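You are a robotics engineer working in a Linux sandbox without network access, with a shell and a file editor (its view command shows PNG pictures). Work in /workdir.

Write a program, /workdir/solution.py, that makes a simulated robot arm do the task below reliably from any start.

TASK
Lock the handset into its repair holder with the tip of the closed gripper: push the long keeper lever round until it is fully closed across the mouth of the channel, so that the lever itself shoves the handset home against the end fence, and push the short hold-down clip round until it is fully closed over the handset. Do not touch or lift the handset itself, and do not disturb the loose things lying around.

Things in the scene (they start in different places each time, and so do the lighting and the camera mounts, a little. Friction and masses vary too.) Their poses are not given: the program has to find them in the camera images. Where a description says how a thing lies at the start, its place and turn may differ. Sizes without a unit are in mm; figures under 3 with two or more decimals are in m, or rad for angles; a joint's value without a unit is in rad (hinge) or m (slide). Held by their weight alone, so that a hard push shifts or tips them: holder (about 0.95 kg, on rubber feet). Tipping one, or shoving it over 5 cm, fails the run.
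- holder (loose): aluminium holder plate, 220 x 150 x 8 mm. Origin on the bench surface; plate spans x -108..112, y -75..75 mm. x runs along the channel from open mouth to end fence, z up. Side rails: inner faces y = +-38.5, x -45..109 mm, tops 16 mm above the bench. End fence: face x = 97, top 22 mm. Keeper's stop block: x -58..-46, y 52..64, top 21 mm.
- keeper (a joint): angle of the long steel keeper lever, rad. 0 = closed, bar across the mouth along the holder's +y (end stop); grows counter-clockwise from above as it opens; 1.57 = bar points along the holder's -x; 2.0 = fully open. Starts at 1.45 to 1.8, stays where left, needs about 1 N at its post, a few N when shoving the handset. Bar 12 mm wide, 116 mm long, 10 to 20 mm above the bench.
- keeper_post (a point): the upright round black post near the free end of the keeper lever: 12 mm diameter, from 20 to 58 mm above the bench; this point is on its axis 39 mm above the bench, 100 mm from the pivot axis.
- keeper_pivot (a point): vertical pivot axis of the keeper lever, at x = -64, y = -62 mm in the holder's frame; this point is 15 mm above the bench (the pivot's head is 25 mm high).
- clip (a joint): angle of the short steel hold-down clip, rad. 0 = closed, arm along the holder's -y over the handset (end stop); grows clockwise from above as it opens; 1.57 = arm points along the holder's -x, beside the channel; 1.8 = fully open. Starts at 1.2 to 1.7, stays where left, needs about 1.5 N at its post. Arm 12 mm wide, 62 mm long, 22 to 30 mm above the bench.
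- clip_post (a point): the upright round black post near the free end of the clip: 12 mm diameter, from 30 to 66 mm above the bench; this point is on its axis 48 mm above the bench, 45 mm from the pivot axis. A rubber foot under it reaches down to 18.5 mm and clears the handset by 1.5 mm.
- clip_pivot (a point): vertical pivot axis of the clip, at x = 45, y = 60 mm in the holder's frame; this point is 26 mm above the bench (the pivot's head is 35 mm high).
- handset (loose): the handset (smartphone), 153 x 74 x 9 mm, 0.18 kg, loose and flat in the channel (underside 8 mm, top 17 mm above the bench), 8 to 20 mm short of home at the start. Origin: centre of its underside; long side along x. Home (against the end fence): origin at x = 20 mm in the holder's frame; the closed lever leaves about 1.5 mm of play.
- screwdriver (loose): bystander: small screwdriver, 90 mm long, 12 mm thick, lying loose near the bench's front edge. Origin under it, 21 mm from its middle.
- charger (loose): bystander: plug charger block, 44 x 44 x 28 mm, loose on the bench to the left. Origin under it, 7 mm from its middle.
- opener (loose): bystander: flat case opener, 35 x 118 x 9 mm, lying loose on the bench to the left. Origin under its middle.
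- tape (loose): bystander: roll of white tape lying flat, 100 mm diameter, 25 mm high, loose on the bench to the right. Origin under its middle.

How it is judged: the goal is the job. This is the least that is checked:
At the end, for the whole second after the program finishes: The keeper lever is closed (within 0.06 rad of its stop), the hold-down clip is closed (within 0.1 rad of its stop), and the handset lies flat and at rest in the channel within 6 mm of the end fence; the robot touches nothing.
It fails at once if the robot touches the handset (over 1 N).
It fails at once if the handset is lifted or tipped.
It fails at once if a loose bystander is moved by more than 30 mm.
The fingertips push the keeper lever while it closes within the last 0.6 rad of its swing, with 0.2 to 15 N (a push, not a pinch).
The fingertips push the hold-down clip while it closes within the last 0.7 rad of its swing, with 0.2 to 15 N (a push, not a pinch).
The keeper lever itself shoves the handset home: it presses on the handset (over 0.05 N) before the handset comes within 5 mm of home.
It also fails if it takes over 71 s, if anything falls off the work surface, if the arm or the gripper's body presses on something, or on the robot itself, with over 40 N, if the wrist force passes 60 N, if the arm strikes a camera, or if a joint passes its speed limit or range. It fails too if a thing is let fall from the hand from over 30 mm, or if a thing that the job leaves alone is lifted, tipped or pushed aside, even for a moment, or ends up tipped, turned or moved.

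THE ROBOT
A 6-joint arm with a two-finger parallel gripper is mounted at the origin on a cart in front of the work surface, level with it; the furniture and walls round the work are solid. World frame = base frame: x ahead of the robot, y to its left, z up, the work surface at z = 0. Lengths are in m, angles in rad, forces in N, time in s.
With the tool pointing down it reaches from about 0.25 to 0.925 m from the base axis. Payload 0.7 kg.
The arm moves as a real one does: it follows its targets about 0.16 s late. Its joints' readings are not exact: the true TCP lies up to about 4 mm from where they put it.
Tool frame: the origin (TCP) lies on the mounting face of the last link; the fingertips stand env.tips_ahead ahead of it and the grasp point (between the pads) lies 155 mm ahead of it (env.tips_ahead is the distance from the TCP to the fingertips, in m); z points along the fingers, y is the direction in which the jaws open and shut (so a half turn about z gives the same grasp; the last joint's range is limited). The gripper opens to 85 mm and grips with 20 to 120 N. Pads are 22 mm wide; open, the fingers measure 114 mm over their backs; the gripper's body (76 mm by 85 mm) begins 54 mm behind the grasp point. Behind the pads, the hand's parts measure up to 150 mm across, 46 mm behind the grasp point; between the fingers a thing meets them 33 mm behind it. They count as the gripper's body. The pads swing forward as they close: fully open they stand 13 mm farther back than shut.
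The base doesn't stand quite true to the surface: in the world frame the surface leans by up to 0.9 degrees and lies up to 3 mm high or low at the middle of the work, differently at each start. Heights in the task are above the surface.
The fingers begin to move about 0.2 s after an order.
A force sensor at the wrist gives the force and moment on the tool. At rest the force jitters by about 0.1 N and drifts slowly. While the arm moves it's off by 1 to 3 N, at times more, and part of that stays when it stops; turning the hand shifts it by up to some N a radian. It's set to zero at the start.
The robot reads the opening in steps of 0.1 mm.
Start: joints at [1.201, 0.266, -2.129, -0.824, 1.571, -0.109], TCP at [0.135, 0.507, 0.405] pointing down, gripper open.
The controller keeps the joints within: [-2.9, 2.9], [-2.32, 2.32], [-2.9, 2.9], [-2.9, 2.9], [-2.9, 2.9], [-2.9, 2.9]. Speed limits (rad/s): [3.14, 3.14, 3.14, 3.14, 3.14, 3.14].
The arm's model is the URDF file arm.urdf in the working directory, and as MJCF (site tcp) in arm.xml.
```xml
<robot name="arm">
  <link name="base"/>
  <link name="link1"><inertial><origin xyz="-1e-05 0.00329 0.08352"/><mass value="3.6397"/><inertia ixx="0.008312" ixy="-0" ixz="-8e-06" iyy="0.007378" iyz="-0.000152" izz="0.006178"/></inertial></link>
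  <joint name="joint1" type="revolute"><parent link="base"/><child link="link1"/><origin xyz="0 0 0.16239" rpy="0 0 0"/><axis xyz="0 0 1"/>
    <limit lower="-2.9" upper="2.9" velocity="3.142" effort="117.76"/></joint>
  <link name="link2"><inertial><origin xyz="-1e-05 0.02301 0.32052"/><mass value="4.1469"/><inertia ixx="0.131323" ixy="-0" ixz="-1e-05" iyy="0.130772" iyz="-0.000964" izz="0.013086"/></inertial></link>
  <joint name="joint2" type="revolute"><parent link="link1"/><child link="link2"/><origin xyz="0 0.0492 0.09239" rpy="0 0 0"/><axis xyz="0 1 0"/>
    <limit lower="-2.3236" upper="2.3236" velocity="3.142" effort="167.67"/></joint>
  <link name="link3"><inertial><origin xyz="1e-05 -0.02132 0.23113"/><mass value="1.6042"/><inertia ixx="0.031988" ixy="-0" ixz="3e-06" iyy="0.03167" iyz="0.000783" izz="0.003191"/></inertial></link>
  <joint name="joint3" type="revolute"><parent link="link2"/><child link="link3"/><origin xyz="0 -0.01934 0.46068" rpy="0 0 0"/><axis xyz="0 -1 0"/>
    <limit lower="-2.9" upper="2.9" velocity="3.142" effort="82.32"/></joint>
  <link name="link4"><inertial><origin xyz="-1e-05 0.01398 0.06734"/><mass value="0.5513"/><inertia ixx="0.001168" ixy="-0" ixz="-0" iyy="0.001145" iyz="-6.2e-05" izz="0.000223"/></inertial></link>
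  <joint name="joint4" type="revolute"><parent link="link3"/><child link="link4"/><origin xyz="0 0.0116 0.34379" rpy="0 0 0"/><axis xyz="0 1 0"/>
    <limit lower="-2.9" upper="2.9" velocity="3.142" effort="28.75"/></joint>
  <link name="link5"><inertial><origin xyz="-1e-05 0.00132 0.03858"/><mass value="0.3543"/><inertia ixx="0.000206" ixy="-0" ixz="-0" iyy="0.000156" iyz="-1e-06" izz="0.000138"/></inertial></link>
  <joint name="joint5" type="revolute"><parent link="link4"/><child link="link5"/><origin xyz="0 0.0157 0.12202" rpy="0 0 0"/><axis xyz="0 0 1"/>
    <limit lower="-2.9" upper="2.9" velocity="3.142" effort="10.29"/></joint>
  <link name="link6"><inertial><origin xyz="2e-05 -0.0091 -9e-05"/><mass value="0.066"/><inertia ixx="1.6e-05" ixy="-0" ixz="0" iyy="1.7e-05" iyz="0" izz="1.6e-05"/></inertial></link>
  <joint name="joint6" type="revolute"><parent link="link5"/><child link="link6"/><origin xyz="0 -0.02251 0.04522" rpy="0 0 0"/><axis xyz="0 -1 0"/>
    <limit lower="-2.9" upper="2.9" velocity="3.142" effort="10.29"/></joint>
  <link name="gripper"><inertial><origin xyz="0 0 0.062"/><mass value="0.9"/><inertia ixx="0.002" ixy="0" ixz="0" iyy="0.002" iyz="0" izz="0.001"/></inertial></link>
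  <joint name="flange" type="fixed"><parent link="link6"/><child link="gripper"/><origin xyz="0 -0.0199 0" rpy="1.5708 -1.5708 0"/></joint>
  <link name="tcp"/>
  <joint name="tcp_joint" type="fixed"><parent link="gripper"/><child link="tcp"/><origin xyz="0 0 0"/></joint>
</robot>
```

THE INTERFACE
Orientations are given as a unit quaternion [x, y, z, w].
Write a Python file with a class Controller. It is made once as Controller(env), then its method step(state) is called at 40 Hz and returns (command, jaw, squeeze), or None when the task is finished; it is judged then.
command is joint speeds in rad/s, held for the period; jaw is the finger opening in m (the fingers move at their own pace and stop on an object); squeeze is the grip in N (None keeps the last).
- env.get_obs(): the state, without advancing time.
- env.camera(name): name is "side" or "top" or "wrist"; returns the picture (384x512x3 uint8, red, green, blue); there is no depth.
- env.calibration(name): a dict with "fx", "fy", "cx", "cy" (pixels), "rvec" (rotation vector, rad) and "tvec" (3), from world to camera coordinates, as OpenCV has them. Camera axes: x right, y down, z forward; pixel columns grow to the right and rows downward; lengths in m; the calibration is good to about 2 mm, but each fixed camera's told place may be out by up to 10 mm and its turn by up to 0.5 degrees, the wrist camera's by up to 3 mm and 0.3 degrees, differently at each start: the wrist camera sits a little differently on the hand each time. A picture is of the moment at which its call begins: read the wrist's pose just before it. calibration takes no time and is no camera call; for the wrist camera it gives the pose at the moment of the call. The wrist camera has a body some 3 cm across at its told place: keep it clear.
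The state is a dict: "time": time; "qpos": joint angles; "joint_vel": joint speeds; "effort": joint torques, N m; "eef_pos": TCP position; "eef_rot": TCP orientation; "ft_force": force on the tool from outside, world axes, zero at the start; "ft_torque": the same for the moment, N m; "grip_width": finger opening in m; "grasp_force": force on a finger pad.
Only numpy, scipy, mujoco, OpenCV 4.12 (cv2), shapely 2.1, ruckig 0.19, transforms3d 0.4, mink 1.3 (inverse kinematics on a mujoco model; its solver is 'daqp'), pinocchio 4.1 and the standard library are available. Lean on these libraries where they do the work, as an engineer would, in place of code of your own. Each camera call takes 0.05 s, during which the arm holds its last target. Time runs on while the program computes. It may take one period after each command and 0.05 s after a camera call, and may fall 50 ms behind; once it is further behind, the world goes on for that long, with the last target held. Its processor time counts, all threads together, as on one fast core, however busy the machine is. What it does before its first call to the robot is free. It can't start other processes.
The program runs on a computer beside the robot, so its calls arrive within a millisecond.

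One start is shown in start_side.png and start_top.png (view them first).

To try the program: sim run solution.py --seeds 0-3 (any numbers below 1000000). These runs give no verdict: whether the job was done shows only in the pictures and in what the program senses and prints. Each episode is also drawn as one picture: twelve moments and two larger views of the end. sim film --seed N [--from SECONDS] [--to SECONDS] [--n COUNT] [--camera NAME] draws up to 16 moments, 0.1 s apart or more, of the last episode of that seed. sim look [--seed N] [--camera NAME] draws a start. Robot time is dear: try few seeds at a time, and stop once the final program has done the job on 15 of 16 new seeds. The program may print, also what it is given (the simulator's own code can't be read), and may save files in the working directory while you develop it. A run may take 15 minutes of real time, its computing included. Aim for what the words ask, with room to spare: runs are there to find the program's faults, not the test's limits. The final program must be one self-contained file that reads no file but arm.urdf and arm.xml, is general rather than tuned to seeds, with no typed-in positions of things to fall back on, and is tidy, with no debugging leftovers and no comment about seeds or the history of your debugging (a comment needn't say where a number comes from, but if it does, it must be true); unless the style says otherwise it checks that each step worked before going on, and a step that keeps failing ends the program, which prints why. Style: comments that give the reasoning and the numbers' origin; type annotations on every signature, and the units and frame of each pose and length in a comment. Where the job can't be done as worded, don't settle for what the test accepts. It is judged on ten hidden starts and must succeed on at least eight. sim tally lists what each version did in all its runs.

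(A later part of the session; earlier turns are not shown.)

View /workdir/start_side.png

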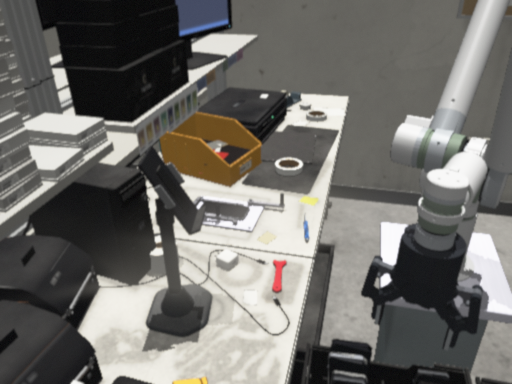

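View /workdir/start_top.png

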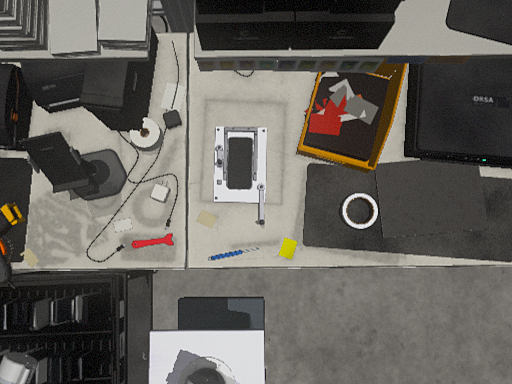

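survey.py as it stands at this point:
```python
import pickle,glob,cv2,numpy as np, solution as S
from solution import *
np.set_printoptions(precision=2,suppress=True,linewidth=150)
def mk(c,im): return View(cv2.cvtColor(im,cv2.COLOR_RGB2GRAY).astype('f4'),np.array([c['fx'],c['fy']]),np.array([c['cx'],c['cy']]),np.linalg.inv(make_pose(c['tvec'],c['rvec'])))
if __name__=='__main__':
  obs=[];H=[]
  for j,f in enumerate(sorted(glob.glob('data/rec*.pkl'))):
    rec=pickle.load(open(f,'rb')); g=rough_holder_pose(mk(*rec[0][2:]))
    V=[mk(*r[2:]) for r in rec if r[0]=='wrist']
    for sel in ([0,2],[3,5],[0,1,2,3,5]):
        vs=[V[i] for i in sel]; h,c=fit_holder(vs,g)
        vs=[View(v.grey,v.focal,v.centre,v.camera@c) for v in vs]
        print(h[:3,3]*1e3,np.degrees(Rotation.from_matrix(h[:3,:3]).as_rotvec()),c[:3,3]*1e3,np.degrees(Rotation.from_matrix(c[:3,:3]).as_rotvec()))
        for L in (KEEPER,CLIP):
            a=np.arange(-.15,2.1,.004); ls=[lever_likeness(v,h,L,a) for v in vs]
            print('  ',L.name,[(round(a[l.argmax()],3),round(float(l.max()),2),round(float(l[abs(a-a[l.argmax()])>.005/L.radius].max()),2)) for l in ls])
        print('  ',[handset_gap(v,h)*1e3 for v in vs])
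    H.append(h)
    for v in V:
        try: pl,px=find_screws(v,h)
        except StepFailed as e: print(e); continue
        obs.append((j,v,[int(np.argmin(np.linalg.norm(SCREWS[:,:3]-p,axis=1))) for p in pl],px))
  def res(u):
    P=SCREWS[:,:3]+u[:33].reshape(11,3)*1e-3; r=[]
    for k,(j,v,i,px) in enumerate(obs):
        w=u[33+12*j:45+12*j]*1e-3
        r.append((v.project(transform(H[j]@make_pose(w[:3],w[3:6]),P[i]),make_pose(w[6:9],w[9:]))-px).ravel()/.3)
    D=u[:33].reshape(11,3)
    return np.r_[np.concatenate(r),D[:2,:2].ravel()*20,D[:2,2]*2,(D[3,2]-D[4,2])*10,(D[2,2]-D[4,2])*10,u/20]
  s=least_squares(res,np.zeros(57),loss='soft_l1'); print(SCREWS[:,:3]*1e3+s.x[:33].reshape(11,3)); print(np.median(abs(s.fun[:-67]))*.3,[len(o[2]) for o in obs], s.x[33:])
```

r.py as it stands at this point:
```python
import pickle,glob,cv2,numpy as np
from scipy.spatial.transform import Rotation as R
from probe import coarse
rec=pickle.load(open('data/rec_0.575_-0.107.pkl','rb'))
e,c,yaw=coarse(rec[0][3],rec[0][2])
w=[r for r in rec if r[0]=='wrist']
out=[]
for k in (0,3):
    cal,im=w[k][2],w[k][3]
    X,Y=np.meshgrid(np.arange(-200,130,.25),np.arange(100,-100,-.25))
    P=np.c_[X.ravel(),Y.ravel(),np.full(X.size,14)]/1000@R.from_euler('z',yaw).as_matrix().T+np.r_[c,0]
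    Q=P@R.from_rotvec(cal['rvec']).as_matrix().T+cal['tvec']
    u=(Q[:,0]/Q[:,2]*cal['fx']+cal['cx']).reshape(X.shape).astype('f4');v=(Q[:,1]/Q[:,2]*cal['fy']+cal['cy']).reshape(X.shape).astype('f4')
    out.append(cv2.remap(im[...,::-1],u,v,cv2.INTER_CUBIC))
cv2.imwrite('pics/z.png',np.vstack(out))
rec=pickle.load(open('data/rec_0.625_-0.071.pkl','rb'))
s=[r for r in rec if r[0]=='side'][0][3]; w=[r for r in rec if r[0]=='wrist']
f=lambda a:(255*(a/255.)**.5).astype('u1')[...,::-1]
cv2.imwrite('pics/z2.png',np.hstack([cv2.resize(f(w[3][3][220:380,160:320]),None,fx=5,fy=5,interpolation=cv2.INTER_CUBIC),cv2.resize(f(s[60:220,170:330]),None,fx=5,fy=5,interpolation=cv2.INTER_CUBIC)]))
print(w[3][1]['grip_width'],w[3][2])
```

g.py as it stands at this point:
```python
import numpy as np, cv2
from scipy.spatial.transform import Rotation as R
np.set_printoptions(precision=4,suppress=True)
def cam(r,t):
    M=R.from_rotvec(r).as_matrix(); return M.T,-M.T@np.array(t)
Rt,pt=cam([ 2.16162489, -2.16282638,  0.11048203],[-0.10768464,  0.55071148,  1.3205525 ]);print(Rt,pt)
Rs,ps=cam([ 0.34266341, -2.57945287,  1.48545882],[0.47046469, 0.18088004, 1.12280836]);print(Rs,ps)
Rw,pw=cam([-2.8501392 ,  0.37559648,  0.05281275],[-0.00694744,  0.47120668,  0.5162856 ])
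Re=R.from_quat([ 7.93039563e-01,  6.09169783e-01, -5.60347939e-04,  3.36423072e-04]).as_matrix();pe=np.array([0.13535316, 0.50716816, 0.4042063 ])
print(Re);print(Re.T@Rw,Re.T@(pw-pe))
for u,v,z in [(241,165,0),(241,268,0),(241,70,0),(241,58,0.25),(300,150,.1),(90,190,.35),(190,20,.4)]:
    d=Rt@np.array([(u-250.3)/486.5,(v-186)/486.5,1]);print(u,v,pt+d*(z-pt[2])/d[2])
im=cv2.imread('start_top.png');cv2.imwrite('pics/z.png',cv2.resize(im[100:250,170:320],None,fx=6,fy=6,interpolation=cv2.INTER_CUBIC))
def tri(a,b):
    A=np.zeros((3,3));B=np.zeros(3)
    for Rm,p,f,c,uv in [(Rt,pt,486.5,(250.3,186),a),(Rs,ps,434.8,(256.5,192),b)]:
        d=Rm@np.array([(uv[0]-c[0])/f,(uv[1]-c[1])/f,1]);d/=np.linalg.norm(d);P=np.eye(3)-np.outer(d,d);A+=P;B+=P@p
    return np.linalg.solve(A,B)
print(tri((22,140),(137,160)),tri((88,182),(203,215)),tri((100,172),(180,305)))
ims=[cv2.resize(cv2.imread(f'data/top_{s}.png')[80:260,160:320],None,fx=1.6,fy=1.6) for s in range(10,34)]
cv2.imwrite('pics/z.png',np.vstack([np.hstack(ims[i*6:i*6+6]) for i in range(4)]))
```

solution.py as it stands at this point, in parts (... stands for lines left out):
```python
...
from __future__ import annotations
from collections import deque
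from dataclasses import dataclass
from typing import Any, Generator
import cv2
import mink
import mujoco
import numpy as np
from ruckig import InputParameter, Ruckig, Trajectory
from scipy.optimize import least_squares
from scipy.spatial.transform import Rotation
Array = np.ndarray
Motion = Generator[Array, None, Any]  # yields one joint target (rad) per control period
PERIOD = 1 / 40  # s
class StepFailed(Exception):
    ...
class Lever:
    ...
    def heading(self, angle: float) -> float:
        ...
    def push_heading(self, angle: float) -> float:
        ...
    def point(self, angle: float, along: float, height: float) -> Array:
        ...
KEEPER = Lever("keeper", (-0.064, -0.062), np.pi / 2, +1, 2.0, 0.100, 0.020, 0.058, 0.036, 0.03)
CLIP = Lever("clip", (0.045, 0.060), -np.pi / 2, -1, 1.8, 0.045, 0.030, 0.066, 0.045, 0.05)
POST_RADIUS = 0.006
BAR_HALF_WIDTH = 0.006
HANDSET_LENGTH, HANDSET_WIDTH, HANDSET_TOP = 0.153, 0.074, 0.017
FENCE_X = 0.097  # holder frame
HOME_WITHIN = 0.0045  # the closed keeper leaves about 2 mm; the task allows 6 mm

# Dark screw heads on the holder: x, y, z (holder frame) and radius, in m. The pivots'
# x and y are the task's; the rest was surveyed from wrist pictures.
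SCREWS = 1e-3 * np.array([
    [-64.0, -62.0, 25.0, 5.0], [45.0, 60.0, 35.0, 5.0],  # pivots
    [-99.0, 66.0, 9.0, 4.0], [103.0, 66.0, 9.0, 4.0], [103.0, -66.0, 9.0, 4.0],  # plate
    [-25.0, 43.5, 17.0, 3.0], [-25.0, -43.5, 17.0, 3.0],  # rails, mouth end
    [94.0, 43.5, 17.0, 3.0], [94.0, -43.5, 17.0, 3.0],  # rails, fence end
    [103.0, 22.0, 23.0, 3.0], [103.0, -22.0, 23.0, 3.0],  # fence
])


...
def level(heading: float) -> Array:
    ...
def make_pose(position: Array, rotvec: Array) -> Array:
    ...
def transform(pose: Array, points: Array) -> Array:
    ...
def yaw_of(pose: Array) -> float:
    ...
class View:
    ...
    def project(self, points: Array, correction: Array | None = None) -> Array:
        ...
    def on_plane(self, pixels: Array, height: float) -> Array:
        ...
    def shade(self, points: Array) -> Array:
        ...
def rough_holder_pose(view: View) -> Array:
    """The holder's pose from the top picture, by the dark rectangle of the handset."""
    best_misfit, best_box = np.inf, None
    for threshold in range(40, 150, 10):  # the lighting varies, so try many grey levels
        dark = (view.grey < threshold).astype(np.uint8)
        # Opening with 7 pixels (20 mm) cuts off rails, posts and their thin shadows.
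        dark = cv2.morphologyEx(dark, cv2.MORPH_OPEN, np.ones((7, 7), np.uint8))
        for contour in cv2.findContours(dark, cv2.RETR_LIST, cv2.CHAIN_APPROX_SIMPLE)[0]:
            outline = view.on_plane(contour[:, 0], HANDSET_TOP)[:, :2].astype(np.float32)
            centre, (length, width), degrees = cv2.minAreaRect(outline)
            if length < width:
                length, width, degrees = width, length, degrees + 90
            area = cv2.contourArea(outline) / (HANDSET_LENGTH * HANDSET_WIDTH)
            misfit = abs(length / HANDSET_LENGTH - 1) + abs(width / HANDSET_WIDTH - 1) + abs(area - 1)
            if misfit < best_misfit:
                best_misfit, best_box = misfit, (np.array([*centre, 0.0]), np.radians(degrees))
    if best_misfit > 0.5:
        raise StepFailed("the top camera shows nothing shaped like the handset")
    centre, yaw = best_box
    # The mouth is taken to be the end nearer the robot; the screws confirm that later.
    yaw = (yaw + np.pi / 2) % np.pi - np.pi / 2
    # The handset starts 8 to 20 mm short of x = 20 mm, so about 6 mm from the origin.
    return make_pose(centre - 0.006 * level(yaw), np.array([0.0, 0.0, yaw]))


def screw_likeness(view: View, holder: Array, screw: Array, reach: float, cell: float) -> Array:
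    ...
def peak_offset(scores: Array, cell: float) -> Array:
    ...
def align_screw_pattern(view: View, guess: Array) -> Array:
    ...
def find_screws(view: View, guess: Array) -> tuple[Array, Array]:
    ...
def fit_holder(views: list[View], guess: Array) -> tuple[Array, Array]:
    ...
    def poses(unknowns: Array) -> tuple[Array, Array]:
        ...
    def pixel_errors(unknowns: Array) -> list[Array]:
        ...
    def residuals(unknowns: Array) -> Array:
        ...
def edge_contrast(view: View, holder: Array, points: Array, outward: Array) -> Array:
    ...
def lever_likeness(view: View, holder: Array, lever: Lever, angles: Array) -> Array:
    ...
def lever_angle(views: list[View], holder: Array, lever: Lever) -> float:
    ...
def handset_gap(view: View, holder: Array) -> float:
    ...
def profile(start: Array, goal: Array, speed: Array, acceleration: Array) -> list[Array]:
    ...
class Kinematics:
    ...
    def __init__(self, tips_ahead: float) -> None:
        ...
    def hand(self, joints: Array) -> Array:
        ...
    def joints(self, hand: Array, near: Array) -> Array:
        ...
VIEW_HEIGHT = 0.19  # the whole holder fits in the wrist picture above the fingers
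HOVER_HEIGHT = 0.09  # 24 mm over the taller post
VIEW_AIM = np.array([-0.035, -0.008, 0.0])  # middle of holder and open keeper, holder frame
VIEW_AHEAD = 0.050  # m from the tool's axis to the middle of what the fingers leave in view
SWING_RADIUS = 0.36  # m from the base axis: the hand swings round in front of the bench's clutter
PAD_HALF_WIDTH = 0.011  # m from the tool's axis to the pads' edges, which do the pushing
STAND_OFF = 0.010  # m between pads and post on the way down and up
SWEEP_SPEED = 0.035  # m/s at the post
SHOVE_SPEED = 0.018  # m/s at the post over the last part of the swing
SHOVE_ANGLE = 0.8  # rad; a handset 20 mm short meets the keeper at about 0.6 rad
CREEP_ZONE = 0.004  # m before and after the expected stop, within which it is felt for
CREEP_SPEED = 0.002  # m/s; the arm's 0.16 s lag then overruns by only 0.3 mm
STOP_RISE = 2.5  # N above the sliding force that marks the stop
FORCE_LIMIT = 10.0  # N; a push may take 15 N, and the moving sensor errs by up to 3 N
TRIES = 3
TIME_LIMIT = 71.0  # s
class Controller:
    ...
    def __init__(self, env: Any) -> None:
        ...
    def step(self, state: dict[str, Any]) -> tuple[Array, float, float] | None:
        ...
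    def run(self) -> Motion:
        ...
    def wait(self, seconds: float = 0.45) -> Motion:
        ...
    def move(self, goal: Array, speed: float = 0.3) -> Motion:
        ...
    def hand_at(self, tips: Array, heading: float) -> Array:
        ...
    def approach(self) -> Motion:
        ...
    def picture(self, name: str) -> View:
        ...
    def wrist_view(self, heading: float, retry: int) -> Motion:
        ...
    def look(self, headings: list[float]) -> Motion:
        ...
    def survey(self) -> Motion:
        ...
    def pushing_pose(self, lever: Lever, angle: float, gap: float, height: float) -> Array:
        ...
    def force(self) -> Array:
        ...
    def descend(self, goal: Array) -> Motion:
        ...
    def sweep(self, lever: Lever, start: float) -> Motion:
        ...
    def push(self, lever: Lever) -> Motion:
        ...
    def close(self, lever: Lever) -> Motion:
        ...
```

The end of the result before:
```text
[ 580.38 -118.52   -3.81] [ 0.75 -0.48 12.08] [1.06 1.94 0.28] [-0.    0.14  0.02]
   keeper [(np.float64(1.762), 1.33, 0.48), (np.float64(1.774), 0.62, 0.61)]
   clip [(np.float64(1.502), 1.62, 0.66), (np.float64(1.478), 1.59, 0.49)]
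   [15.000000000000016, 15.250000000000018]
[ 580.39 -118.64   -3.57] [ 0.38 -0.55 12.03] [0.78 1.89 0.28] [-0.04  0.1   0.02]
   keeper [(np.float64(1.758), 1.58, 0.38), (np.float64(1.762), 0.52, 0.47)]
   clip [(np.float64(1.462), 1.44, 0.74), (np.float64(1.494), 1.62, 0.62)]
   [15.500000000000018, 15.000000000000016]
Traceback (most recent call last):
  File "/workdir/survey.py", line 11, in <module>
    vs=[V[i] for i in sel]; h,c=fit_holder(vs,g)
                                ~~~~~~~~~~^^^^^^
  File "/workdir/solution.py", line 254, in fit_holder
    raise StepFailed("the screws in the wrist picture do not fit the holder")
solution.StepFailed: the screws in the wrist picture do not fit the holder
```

```bash
cd /workdir; sed -i 's/\[0,1,2,3,5\]/[0,2,3,5]/; s/round(a\[l.argmax()\],3)/round(float(a[l.argmax()]),3)/' survey.py; python3 survey.py
```

```text
[ 580.38 -118.52   -3.81] [ 0.75 -0.48 12.08] [1.06 1.94 0.28] [-0.    0.14  0.02]
   keeper [(1.762, 1.33, 0.48), (1.774, 0.62, 0.61)]
   clip [(1.502, 1.62, 0.66), (1.478, 1.59, 0.49)]
   [15.000000000000016, 15.250000000000018]
[ 580.39 -118.64   -3.57] [ 0.38 -0.55 12.03] [0.78 1.89 0.28] [-0.04  0.1   0.02]
   keeper [(1.758, 1.58, 0.38), (1.762, 0.52, 0.47)]
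   clip [(1.462, 1.44, 0.74), (1.494, 1.62, 0.62)]
   [15.500000000000018, 15.000000000000016]
[ 580.41 -118.38   -3.69] [ 0.62 -0.54 12.39] [0.2  2.22 0.32] [ 0.05  0.3  -0.28]
   keeper [(1.762, 1.35, 0.47), (1.758, 0.63, 0.57), (1.758, 1.58, 0.38), (1.766, 0.53, 0.47)]
   clip [(1.498, 1.61, 0.69), (1.47, 1.61, 0.51), (1.462, 1.46, 0.73), (1.498, 1.64, 0.63)]
   [14.750000000000016, 15.500000000000018, 15.500000000000018, 15.000000000000016]
only 4 of the holder's screws show in the wrist picture
[615.57 -60.92   0.28] [ 0.04 -0.01 -5.43] [-1.24 -1.09 -0.27] [ 0.16 -0.02  0.01]
   keeper [(1.714, 1.32, 0.45), (1.694, 1.39, 0.64)]
   clip [(1.394, 1.42, 1.13), (1.458, 1.39, 0.61)]
   [10.750000000000012, 10.500000000000012]
[615.43 -61.18   1.12] [ 0.16  0.2  -5.35] [-1.44 -1.22 -0.26] [ 0.04 -0.11 -0.02]
   keeper [(1.69, 1.32, 0.36), (1.698, 1.21, 0.49)]
   clip [(1.414, 1.59, 0.74), (1.406, 1.54, 0.64)]
   [10.500000000000012, 10.000000000000012]
[615.42 -60.89   0.72] [ 0.11  0.06 -4.78] [-1.8  -0.45 -0.09] [ 0.25  0.1  -0.59]
   keeper [(1.706, 1.38, 0.42), (1.694, 1.38, 0.65), (1.694, 1.32, 0.37), (1.694, 1.31, 0.47)]
   clip [(1.402, 1.46, 1.08), (1.454, 1.39, 0.6), (1.414, 1.59, 0.7), (1.402, 1.54, 0.67)]
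   [10.500000000000012, 10.500000000000012, 10.500000000000012, 10.250000000000012]
only 4 of the holder's screws show in the wrist picture
[[-63.99 -61.99  25.07]
 [ 44.99  59.99  34.92]
 [-97.72  65.81  10.87]
 [101.88  66.07  10.87]
 [101.97 -65.59  10.87]
 [-24.91  43.3   19.95]
 [-24.93 -43.43  19.85]
 [ 89.29  43.42  20.05]
 [ 89.52 -43.45  19.3 ]
 [103.21  22.13  24.2 ]
 [103.15 -21.91  24.17]]
0.1598583356798997 [11, 6, 11, 11, 11, 10, 10, 11, 10, 11] [ -0.16   0.13  -0.72   3.93   1.7    3.02   0.27   0.98   0.73  -3.74   5.49  -8.07  -0.1   -0.04  -0.89  -2.1    3.07   2.11  -2.15  -1.72   0.41
  -0.28   3.12 -12.  ]
```

```bash
cd /workdir; python3 - <<'E'
s=open('solution.py').read()
a=s.index("    [-99.0, 66.0"); b=s.index("])\n",s.index("# fence\n"))
s=s[:a]+"""    [-98.0, 66.0, 10.5, 4.0], [102.0, 66.0, 10.5, 4.0], [102.0, -66.0, 10.5, 4.0],  # plate
    [-25.0, 43.5, 19.0, 3.0], [-25.0, -43.5, 19.0, 3.0],  # rails, mouth end
    [89.0, 43.5, 19.0, 3.0], [89.0, -43.5, 19.0, 3.0],  # rails, fence end
    [103.0, 22.0, 24.0, 3.0], [103.0, -22.0, 24.0, 3.0],  # fence
"""+s[b:]
open('solution.py','w').write(s)
E
python3 survey.py
python3 - <<'E'
import pickle,glob,cv2,numpy as np
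from survey import *
out=[]
for f in sorted(glob.glob('data/rec*.pkl')):
    rec=pickle.load(open(f,'rb')); g=rough_holder_pose(mk(*rec[0][2:])); W=[r for r in rec if r[0]=='wrist']
    vs=[mk(*W[i][2:]) for i in (0,3)]; h,c=fit_holder(vs,g)
    for v in vs: v.camera=v.camera@c
    for v,i in zip(vs,(0,3)):
        im=cv2.resize(W[i][3][...,::-1],None,fx=3,fy=3,interpolation=cv2.INTER_CUBIC)
        def dr(P,col): cv2.polylines(im,[((v.project(transform(h,np.array(P)))*3+1)*16).astype('i4')],True,col,1,cv2.LINE_AA,4)
        t=np.linspace(0,6.28,30);C=np.c_[np.cos(t),np.sin(t),0*t]
        for s in SCREWS: dr(s[:3]+s[3]*C,(0,255,0))
        dr([[-.108,-.075,.008],[.112,-.075,.008],[.112,.075,.008],[-.108,.075,.008]],(0,0,255))
        dr([[-.045,-.0385,.016],[.097,-.0385,.016],[.097,.0385,.016],[-.045,.0385,.016]],(0,0,255))
        dr([[-.058,.052,.021],[-.046,.052,.021],[-.046,.064,.021],[-.058,.064,.021]],(0,0,255))
        for L in (KEEPER,CLIP):
            a=lever_angle(vs,h,L)
            for z in (L.bar_top,L.post_top): dr(L.point(a,L.radius,z)+.006*C,(0,255,255))
        out.append(im[100:820,:1500] if i==0 else im[:720,:1500])
cv2.imwrite('pics/z.png',np.vstack(out[:2]))
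E
```

View /workdir/pics/z.png

```text
[ 580.4  -118.51   -3.71] [ 0.92 -0.51 12.14] [0.94 1.59 0.23] [-0.13  0.16  0.03]
   keeper [(1.754, 1.38, 0.47), (1.774, 0.61, 0.57)]
   clip [(1.506, 1.61, 0.68), (1.478, 1.5, 0.47)]
   [15.000000000000016, 15.250000000000018]
[ 580.41 -118.67   -3.67] [ 0.71 -0.42 12.1 ] [0.91 1.7  0.25] [-0.09  0.07  0.01]
   keeper [(1.754, 1.58, 0.37), (1.75, 0.53, 0.47)]
   clip [(1.466, 1.46, 0.72), (1.502, 1.63, 0.63)]
   [15.500000000000018, 15.000000000000016]
[ 580.45 -118.33   -3.76] [ 0.84 -0.49 12.57] [0.38 1.51 0.2 ] [-0.12  0.28 -0.4 ]
   keeper [(1.758, 1.39, 0.46), (1.774, 0.6, 0.58), (1.754, 1.57, 0.36), (1.754, 0.53, 0.47)]
   clip [(1.506, 1.61, 0.69), (1.478, 1.56, 0.47), (1.47, 1.44, 0.71), (1.502, 1.64, 0.63)]
   [15.000000000000016, 15.500000000000018, 15.500000000000018, 15.000000000000016]
only 4 of the holder's screws show in the wrist picture
[615.59 -61.07   0.5 ] [ 0.1   0.1  -5.32] [-1.2  -1.56 -0.35] [ 0.   -0.03  0.  ]
   keeper [(1.706, 1.4, 0.44), (1.69, 1.38, 0.64)]
   clip [(1.406, 1.49, 1.13), (1.454, 1.39, 0.6)]
   [10.750000000000012, 10.750000000000012]
[615.56 -61.26   0.72] [-0.03  0.18 -5.33] [-1.64 -1.2  -0.27] [ 0.02 -0.07 -0.01]
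   keeper [(1.69, 1.32, 0.38), (1.698, 1.23, 0.48)]
   clip [(1.414, 1.59, 0.83), (1.41, 1.59, 0.64)]
   [10.750000000000012, 10.250000000000012]
[615.48 -60.98   0.67] [ 0.01  0.15 -4.68] [-1.91 -1.14 -0.26] [ 0.07  0.12 -0.63]
   keeper [(1.702, 1.42, 0.43), (1.69, 1.38, 0.64), (1.69, 1.32, 0.37), (1.69, 1.23, 0.48)]
   clip [(1.41, 1.51, 1.14), (1.446, 1.38, 0.59), (1.414, 1.59, 0.79), (1.406, 1.58, 0.66)]
   [10.250000000000012, 10.750000000000012, 10.500000000000012, 10.250000000000012]
only 4 of the holder's screws show in the wrist picture
[[-63.99 -61.99  25.04]
 [ 44.99  59.99  34.96]
 [-97.75  65.91  10.89]
 [101.97  65.94  10.89]
 [101.91 -65.58  10.89]
 [-24.86  43.24  20.29]
 [-24.96 -43.45  20.08]
 [ 89.43  43.51  19.58]
 [ 90.09 -43.89  17.87]
 [103.21  22.    24.16]
 [103.16 -21.89  24.13]]
0.15683240917982744 [11, 6, 11, 11, 11, 9, 10, 11, 9, 11] [ -0.19   0.14  -0.83  -0.34   0.64   1.24   0.2    0.92   0.86  -3.64   5.86  -9.09  -0.13   0.04  -0.82  -0.71   0.24   0.78  -2.12  -1.47   0.31
   0.51   3.1  -11.82]
```

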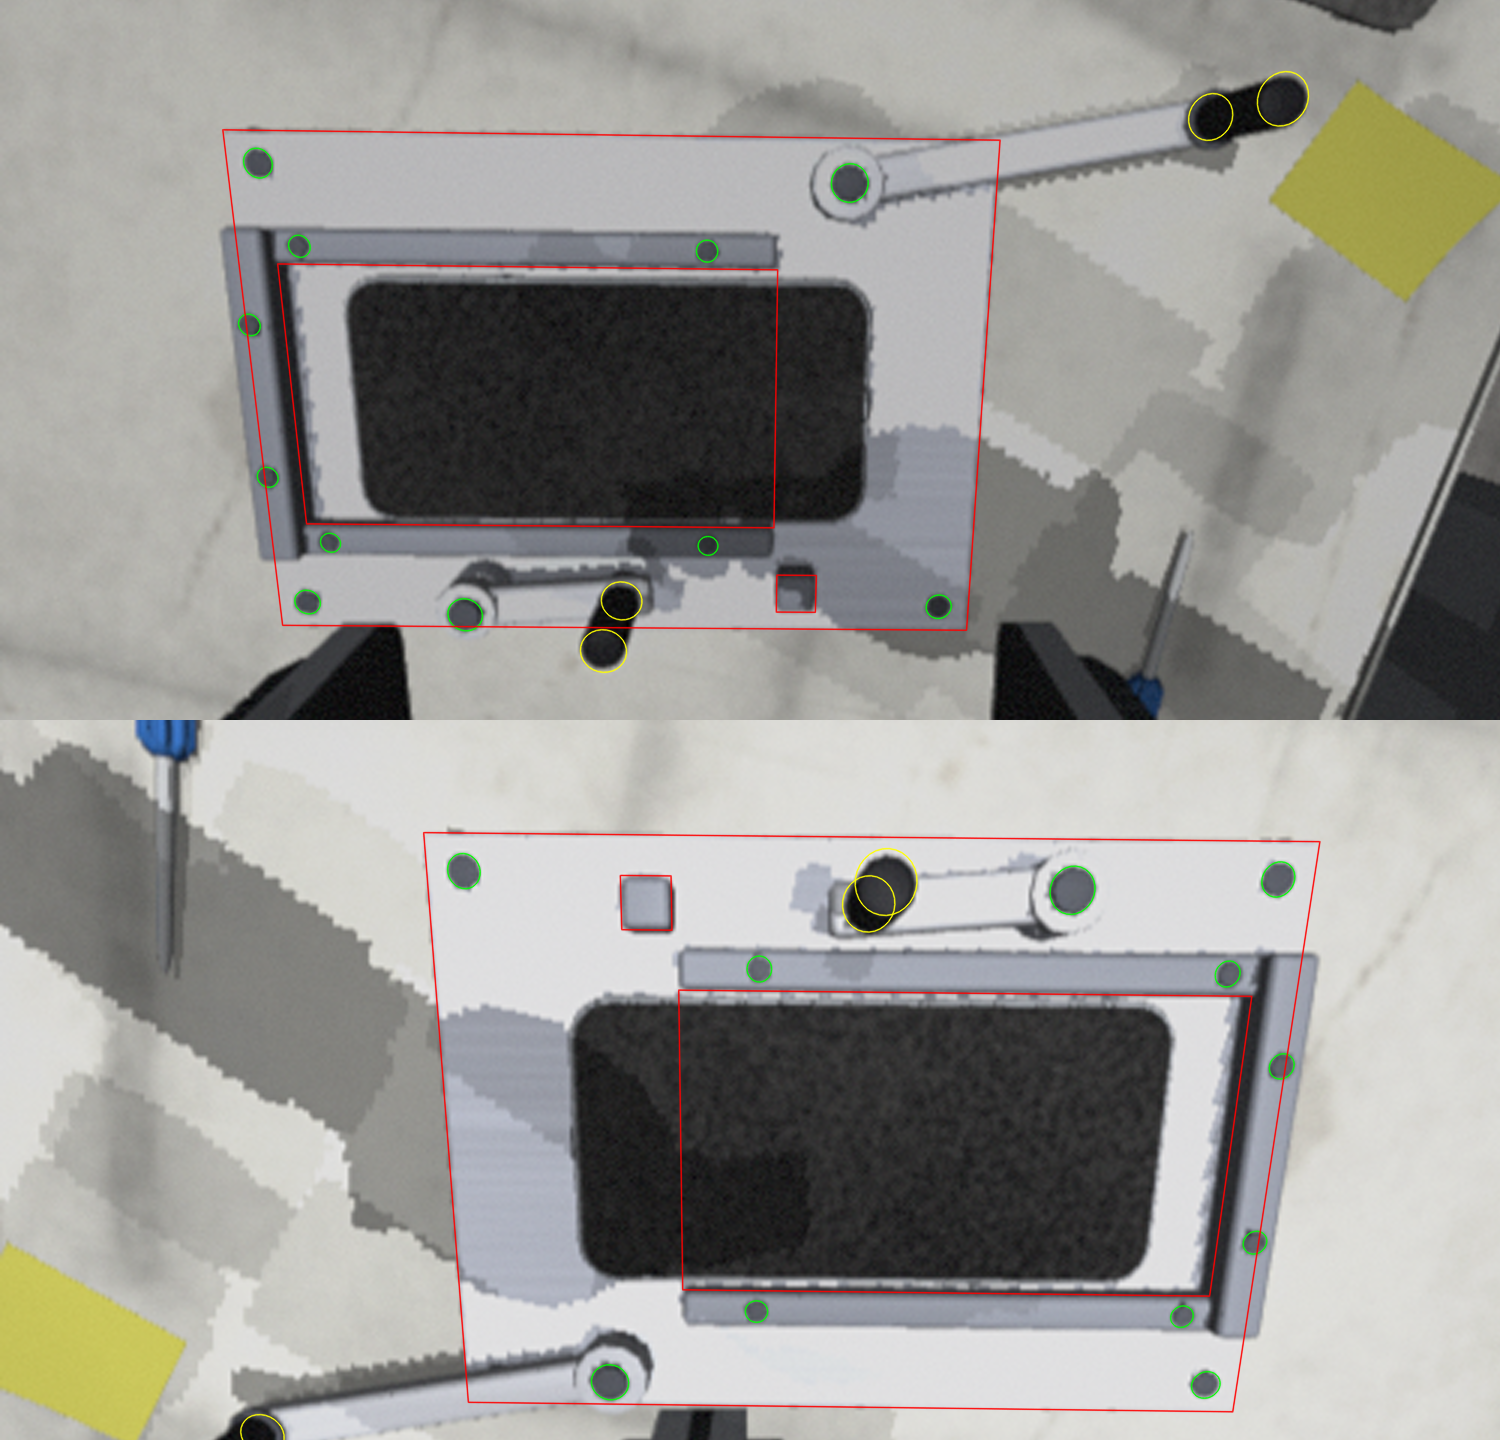

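```bash
cd /workdir; sed -i 's/10\.5, 4\.0/11.0, 4.0/g; s/19\.0, 3\.0/20.0, 3.0/g; s/\[89\.0/[89.5/g' solution.py
cat > tail.txt <<'E'

import pickle
_C=Controller
class Controller(_C):
    def __init__(s,env):
        s.log=[];s.pics=[];s.cur=None;super().__init__(env)
    def picture(s,n):
        v=super().picture(n); s.pics.append((n,s.state['time'],v.grey.astype('u1'),v.focal,v.centre,v.camera.copy())); return v
    def pushing_pose(s,l,a,g,h):
        s.cur=(l.name,a,g,h); return super().pushing_pose(l,a,g,h)
    def step(s,st):
        s.cur=None; r=super().step(st)
        s.log.append((st['time'],s.cur,st['ft_force'],st['eef_pos'],st['eef_rot'],s.target.copy(),st['qpos']))
        if r is None:
            f=f'data/run_{s.holder[0,3]:.3f}_{s.holder[1,3]:.3f}.pkl'; print(f); pickle.dump((s.log,s.pics,s.holder,s.mount),open(f,'wb'))
        return r
E
cat > plot.py <<'E'
import pickle,sys,glob,os,numpy as np,cv2
from scipy.spatial.transform import Rotation as R
fs=sorted(glob.glob('data/run*.pkl'),key=os.path.getmtime)[-int(sys.argv[1]):]
rows=[]
for f in fs:
    log=pickle.load(open(f,'rb'))[0]
    t=np.array([l[0] for l in log]);F=np.array([l[2] for l in log]);M=R.from_quat([l[4] for l in log]).as_matrix()
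    Ft=-np.einsum('nij,ni->nj',M,F)
    im=np.full((300,1600,3),255,'u1');X=lambda t:(t-8)*1600/(log[-1][0]-8);Y=lambda f:240-f*22
    for k in range(-2,11): cv2.line(im,(0,Y(k)),(1600,Y(k)),(220,)*3 if k%5 else (150,)*3)
    for k in range(8,int(t[-1])+1,2): cv2.putText(im,str(k),(int(X(k)),295),0,.4,(0,0,0))
    for j,c in enumerate([(0,0,255),(0,160,0),(255,0,0)]): cv2.polylines(im,[np.c_[X(t),Y(Ft[:,j])].astype('i4')],False,c)
    for l in log:
        if l[1] and l[1][3]<.05: cv2.circle(im,(int(X(l[0])),int(Y(l[1][1]*5))),0,(0,0,0))
    cv2.putText(im,f,(5,15),0,.5,(0,0,0)); rows.append(im)
    for n,r in (('keeper',100),('clip',45)):
        i=[k for k,l in enumerate(log) if l[1] and l[1][0]==n and l[1][1]*r<6]
        if i: print(f,n,'end mm',round(log[i[-1]][1][1]*r,2),'F',np.round(Ft[i[0]:i[-1]+16:4,0],1))
cv2.imwrite('pics/z.png',np.vstack(rows))
E
cat solution.py tail.txt > dev.py; sim run dev.py --seeds 0-1; python3 plot.py 2
```

View /workdir/pics/z.png

```text
seed 0: ran (38.94 s, 0.34 s of it while the program computed)
  peaks (forces smoothed over 0.04 s; joint_speed as a share of its limit): {'wrist_N': 7.15, 'joint_speed': 0.55}
  printed:
     7.5 s: keeper 1.634 rad, clip 1.682 rad, handset 8.5 mm from the fence
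    24.4 s: keeper 0.002 rad, clip 1.686 rad, handset -0.5 mm from the fence
    37.5 s: keeper 0.006 rad, clip 0.006 rad, handset -0.2 mm from the fence
    Done: the keeper and the clip are closed and the handset is home.
    data/run_0.564_-0.103.pkl
seed 1: ran (38.36 s, 0.33 s of it while the program computed)
  peaks (forces smoothed over 0.04 s; joint_speed as a share of its limit): {'wrist_N': 6.23, 'joint_speed': 0.55}
  printed:
     7.6 s: keeper 1.654 rad, clip 1.210 rad, handset 14.8 mm from the fence
    24.6 s: keeper 0.006 rad, clip 1.226 rad, handset 0.0 mm from the fence
    36.9 s: keeper 0.006 rad, clip -0.006 rad, handset -0.2 mm from the fence
    Done: the keeper and the clip are closed and the handset is home.
    data/run_0.672_-0.072.pkl
seed 0 drawn, picture: /workdir/pics/film_5_0.png
seed 1 drawn, picture: /workdir/pics/film_5_1.png
2 run
data/run_0.672_-0.072.pkl keeper end mm -0.59 F [ 1.1  1.1  1.1  1.6  1.7  1.3  1.5  1.3  1.4  1.5  1.5  1.2  1.2  1.1
  1.5  1.7  1.8  1.6  1.5  1.7  1.6  1.6  1.4  1.   1.4  1.7  2.   1.8
  1.9  3.1  4.1  5.   4.4  4.5  2.2 -0.1  0.5  0.1  0.5  0.1 -0.3]
data/run_0.672_-0.072.pkl clip end mm -0.65 F [ 0.3  1.6  1.4  1.6  1.3  1.3  1.6  1.5  1.6  1.9  1.8  1.6  1.8  2.1
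  2.   1.7  1.6  1.6  2.   1.8  1.6  1.7  1.8  1.7  1.5  1.4  1.8  2.
  1.8  2.4  3.7  5.5  5.2  4.9  4.7  0.7  0.9  0.3  0.8  0.7  0.1 -0.4]
data/run_0.564_-0.103.pkl keeper end mm -0.31 F [ 0.6  0.7  1.   0.7  0.7  1.   0.6  0.9  0.7  0.4  0.4  0.7  0.9  1.
  0.9  0.3  0.8  0.7  0.8  0.7  0.7  1.   1.   1.3  1.   0.7  0.6  1.4
  2.3  3.6  5.1  5.1  5.1  1.  -0.2 -0.1 -0.3 -0.7 -0.8 -0.4]
data/run_0.564_-0.103.pkl clip end mm -0.93 F [ 1.2  1.1  0.6  0.6  0.4  0.6  0.9  0.8  0.7  0.9  0.6  0.6  0.7  0.7
  0.6  0.8  0.9  0.8  0.4  0.8  1.2  0.9  1.   0.4  0.3  0.2  0.6  0.6
  0.5  0.6  1.3  2.8  3.8  5.4  5.5  5.1 -0.1  0.6  0.1 -0.9 -0.5 -0.5
 -0.8]
```

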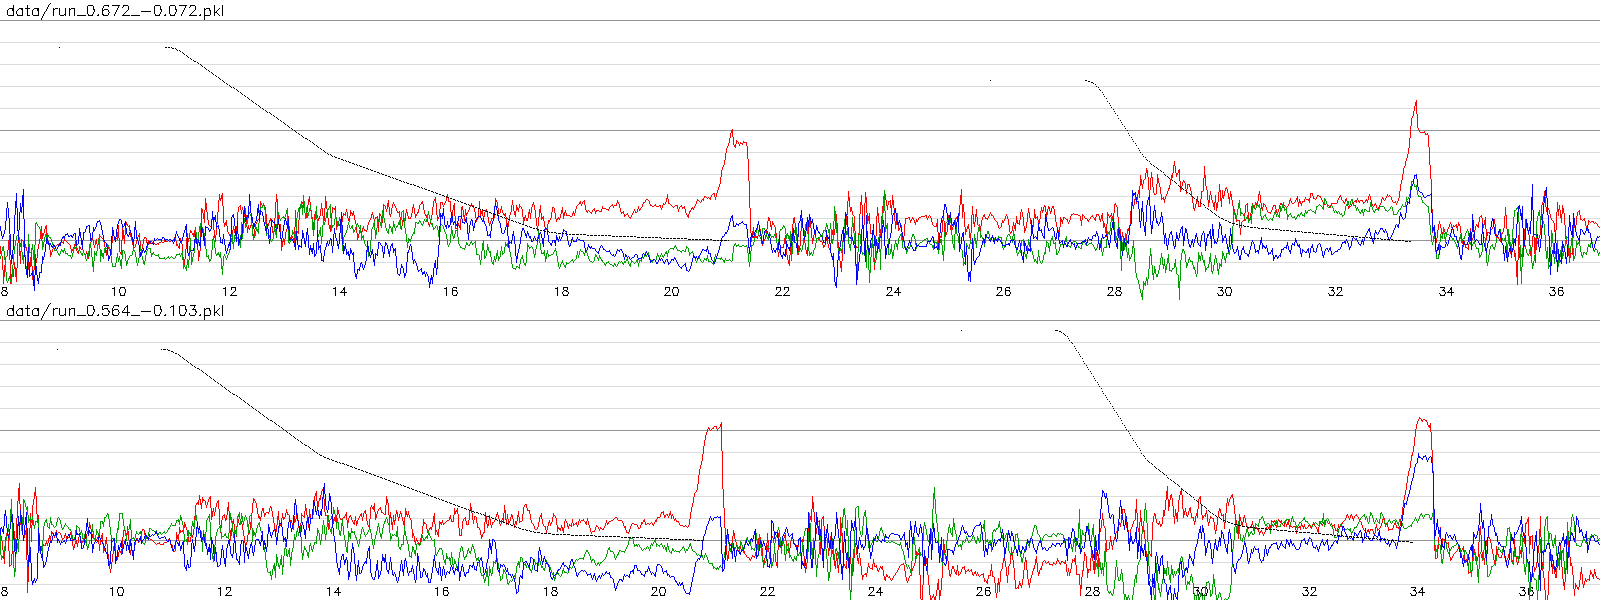

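View /workdir/pics/film_5_1.png

```bash
cd /workdir; sim film --seed 1 --from 10 --to 36 --n 12 --camera wrist; python3 - <<'E'
import pickle,glob,cv2,numpy as np
o=[]
for f in glob.glob('data/run*.pkl'):
    p=pickle.load(open(f,'rb'))[1]; o.append(np.hstack([x[2][:260] for x in p[1:]][1:]))
cv2.imwrite('pics/z.png',np.vstack(o))
E
```

View /workdir/pics/z.png

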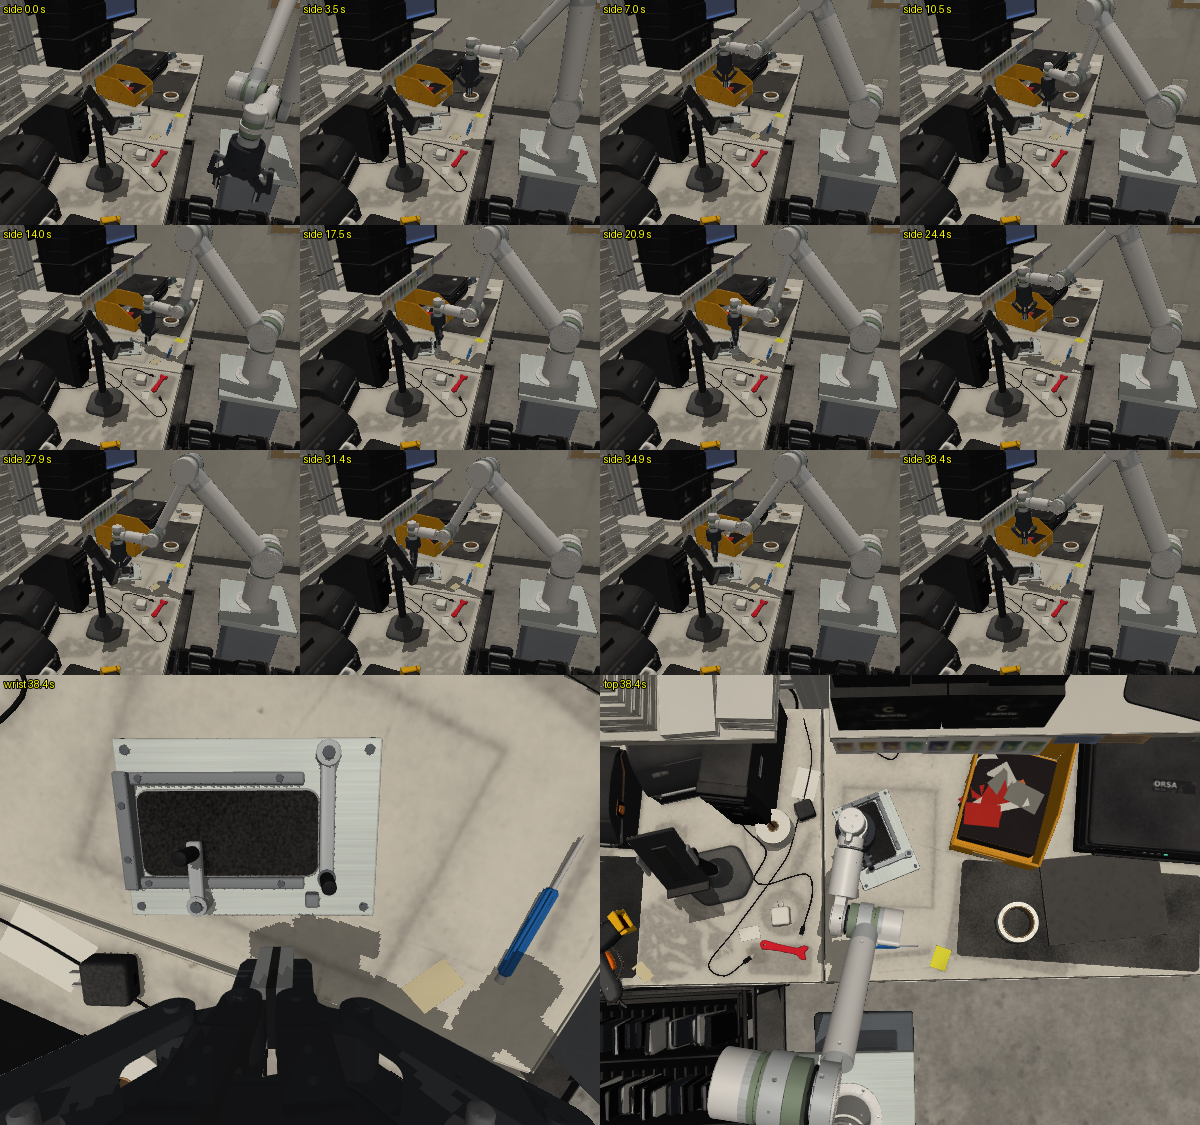

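```text
picture: /workdir/pics/part_0_1.png
```

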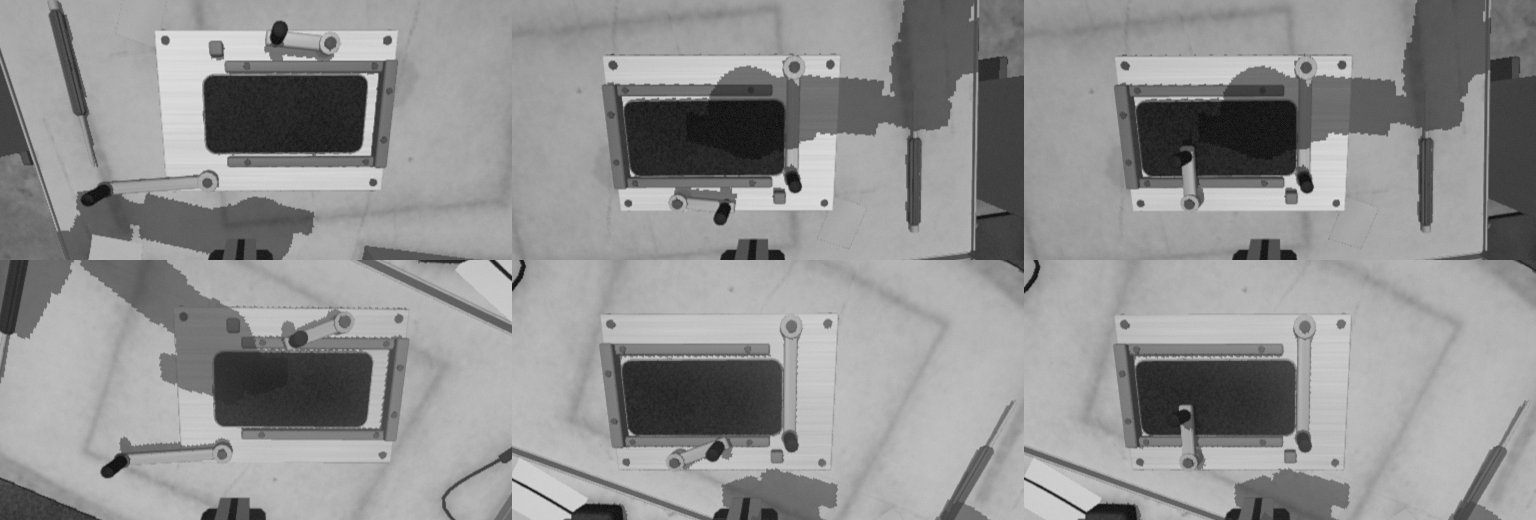

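View /workdir/pics/part_0_1.png

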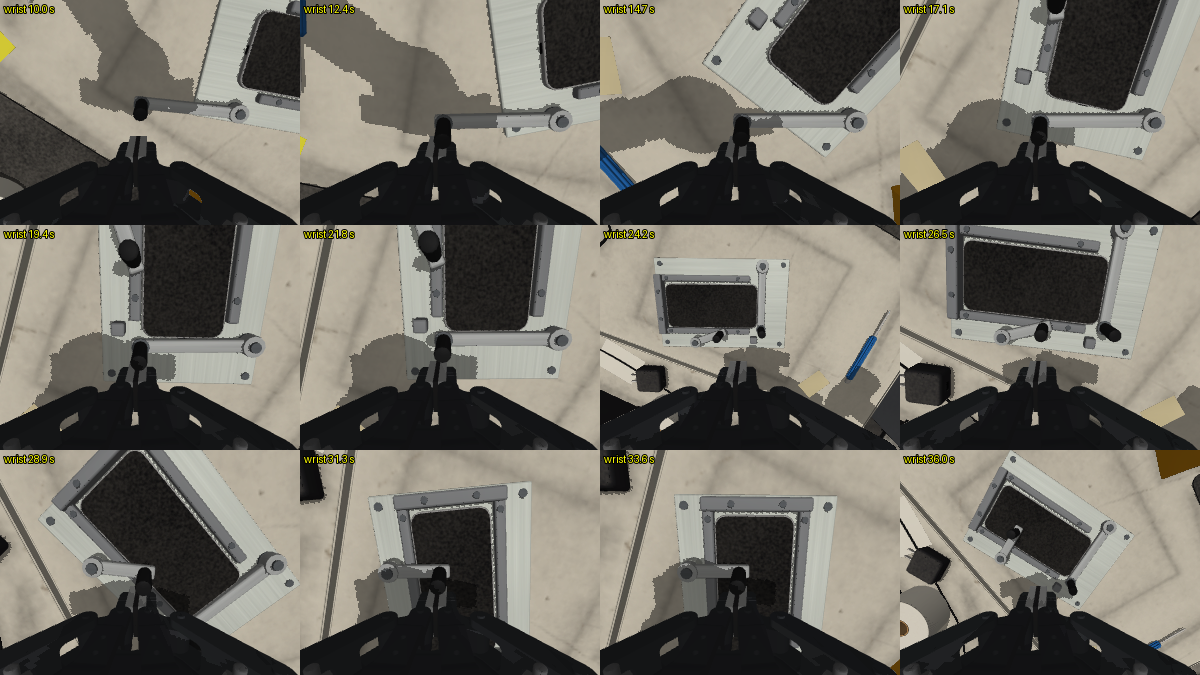

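```bash
cd /workdir; for s in $(seq 34 69); do p=$(sim look --seed $s --camera top | sed 's/picture: //'); mv $p data/top_$s.png; done
cat > t.py <<'E'
from survey import *
import re
src=open('solution.py').read().replace("    centre, yaw = best_box","    centre, yaw = best_box; LOG.append(best_misfit)")
import types,sys; m=types.ModuleType('m'); sys.modules['m']=m; m.LOG=[]; exec(src,m.__dict__)
cal=pickle.load(open(glob.glob('data/rec*')[0],'rb'))[0][2]
P=[]
for s in range(10,70):
    h=m.rough_holder_pose(mk(cal,cv2.imread(f'data/top_{s}.png')[...,::-1].copy())); P.append([s,h[0,3]*1e3,h[1,3]*1e3,yaw_of(h),m.LOG[-1]])
P=np.array(P);print(P.min(0),P.max(0)); print(P[np.argsort(-P[:,1])[:5]]);print(P[np.argsort(-P[:,4])[:5]]); print(P[np.argsort(P[:,2])[:3]])
for f in glob.glob('data/run*.pkl'):
    log,pics,H,M=pickle.load(open(f,'rb')); V=[View(p[2].astype('f4'),p[3],p[4],p[5]@M) for p in pics[1:]]
    for v in V:
        h,c=fit_holder([v],H); v.camera=v.camera@c; e=[]
        for xs,d in ((np.arange(-.085,-.05,.0001),np.pi),(np.arange(.065,.095,.0001),0)):
            y,x=np.meshgrid(np.linspace(-.025,.025,26),xs); e.append(xs[edge_contrast(v,h,np.dstack([x,y,0*x+.017]),level(d)).mean(1).argmax()]*1e3)
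        print(h[:3,3]*1e3,round(yaw_of(h),4),np.array(e),round(e[1]-e[0],1))
a=cv2.resize(cv2.imread('start_side.png')[20:200,100:280],None,fx=4,fy=4,interpolation=cv2.INTER_CUBIC);b=cv2.resize(cv2.imread('start_top.png')[0:180,140:320],None,fx=4,fy=4,interpolation=cv2.INTER_CUBIC)
cv2.imwrite('pics/z.png',np.hstack([a,b]))
E
python3 t.py
```

View /workdir/pics/z.png

```text
[  10.    506.12 -190.2    -0.12    0.08] [ 69.   691.91 -45.69   0.41   0.19]
[[  47.    691.91 -130.43    0.32    0.09]
 [  34.    691.79 -146.99    0.25    0.1 ]
 [  38.    668.53 -140.42    0.23    0.1 ]
 [  37.    661.59 -142.47    0.22    0.11]
 [  17.    660.65 -155.91    0.16    0.09]]
[[  12.    561.07 -162.8    -0.07    0.19]
 [  36.    574.8   -98.67    0.02    0.19]
 [  48.    554.92 -121.44   -0.07    0.19]
 [  23.    619.77  -64.2    -0.09    0.19]
 [  19.    602.7  -143.63   -0.05    0.18]]
[[  31.    518.06 -190.2     0.09    0.14]
 [  18.    621.2  -183.38    0.37    0.15]
 [  68.    547.79 -178.54    0.14    0.11]]
[ 564.38 -102.52   -1.18] -0.144 [-64.3  85.2] 149.5
[ 564.8  -102.54   -1.26] -0.1437 [-64.5  85.3] 149.8
[ 564.37 -102.62   -1.45] -0.1439 [-55.6  93.1] 148.7
[ 564.37 -102.65   -1.51] -0.1437 [-55.7  93.2] 148.9
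[671.32 -72.26  -6.89] 0.3683 [-70.8  79.2] 150.0
[671.34 -72.17  -6.57] 0.3693 [-70.5  79.5] 150.0
[671.65 -72.17  -6.74] 0.3678 [-56.   92.9] 148.9
[671.68 -72.28  -6.77] 0.3676 [-55.7  93. ] 148.7
```

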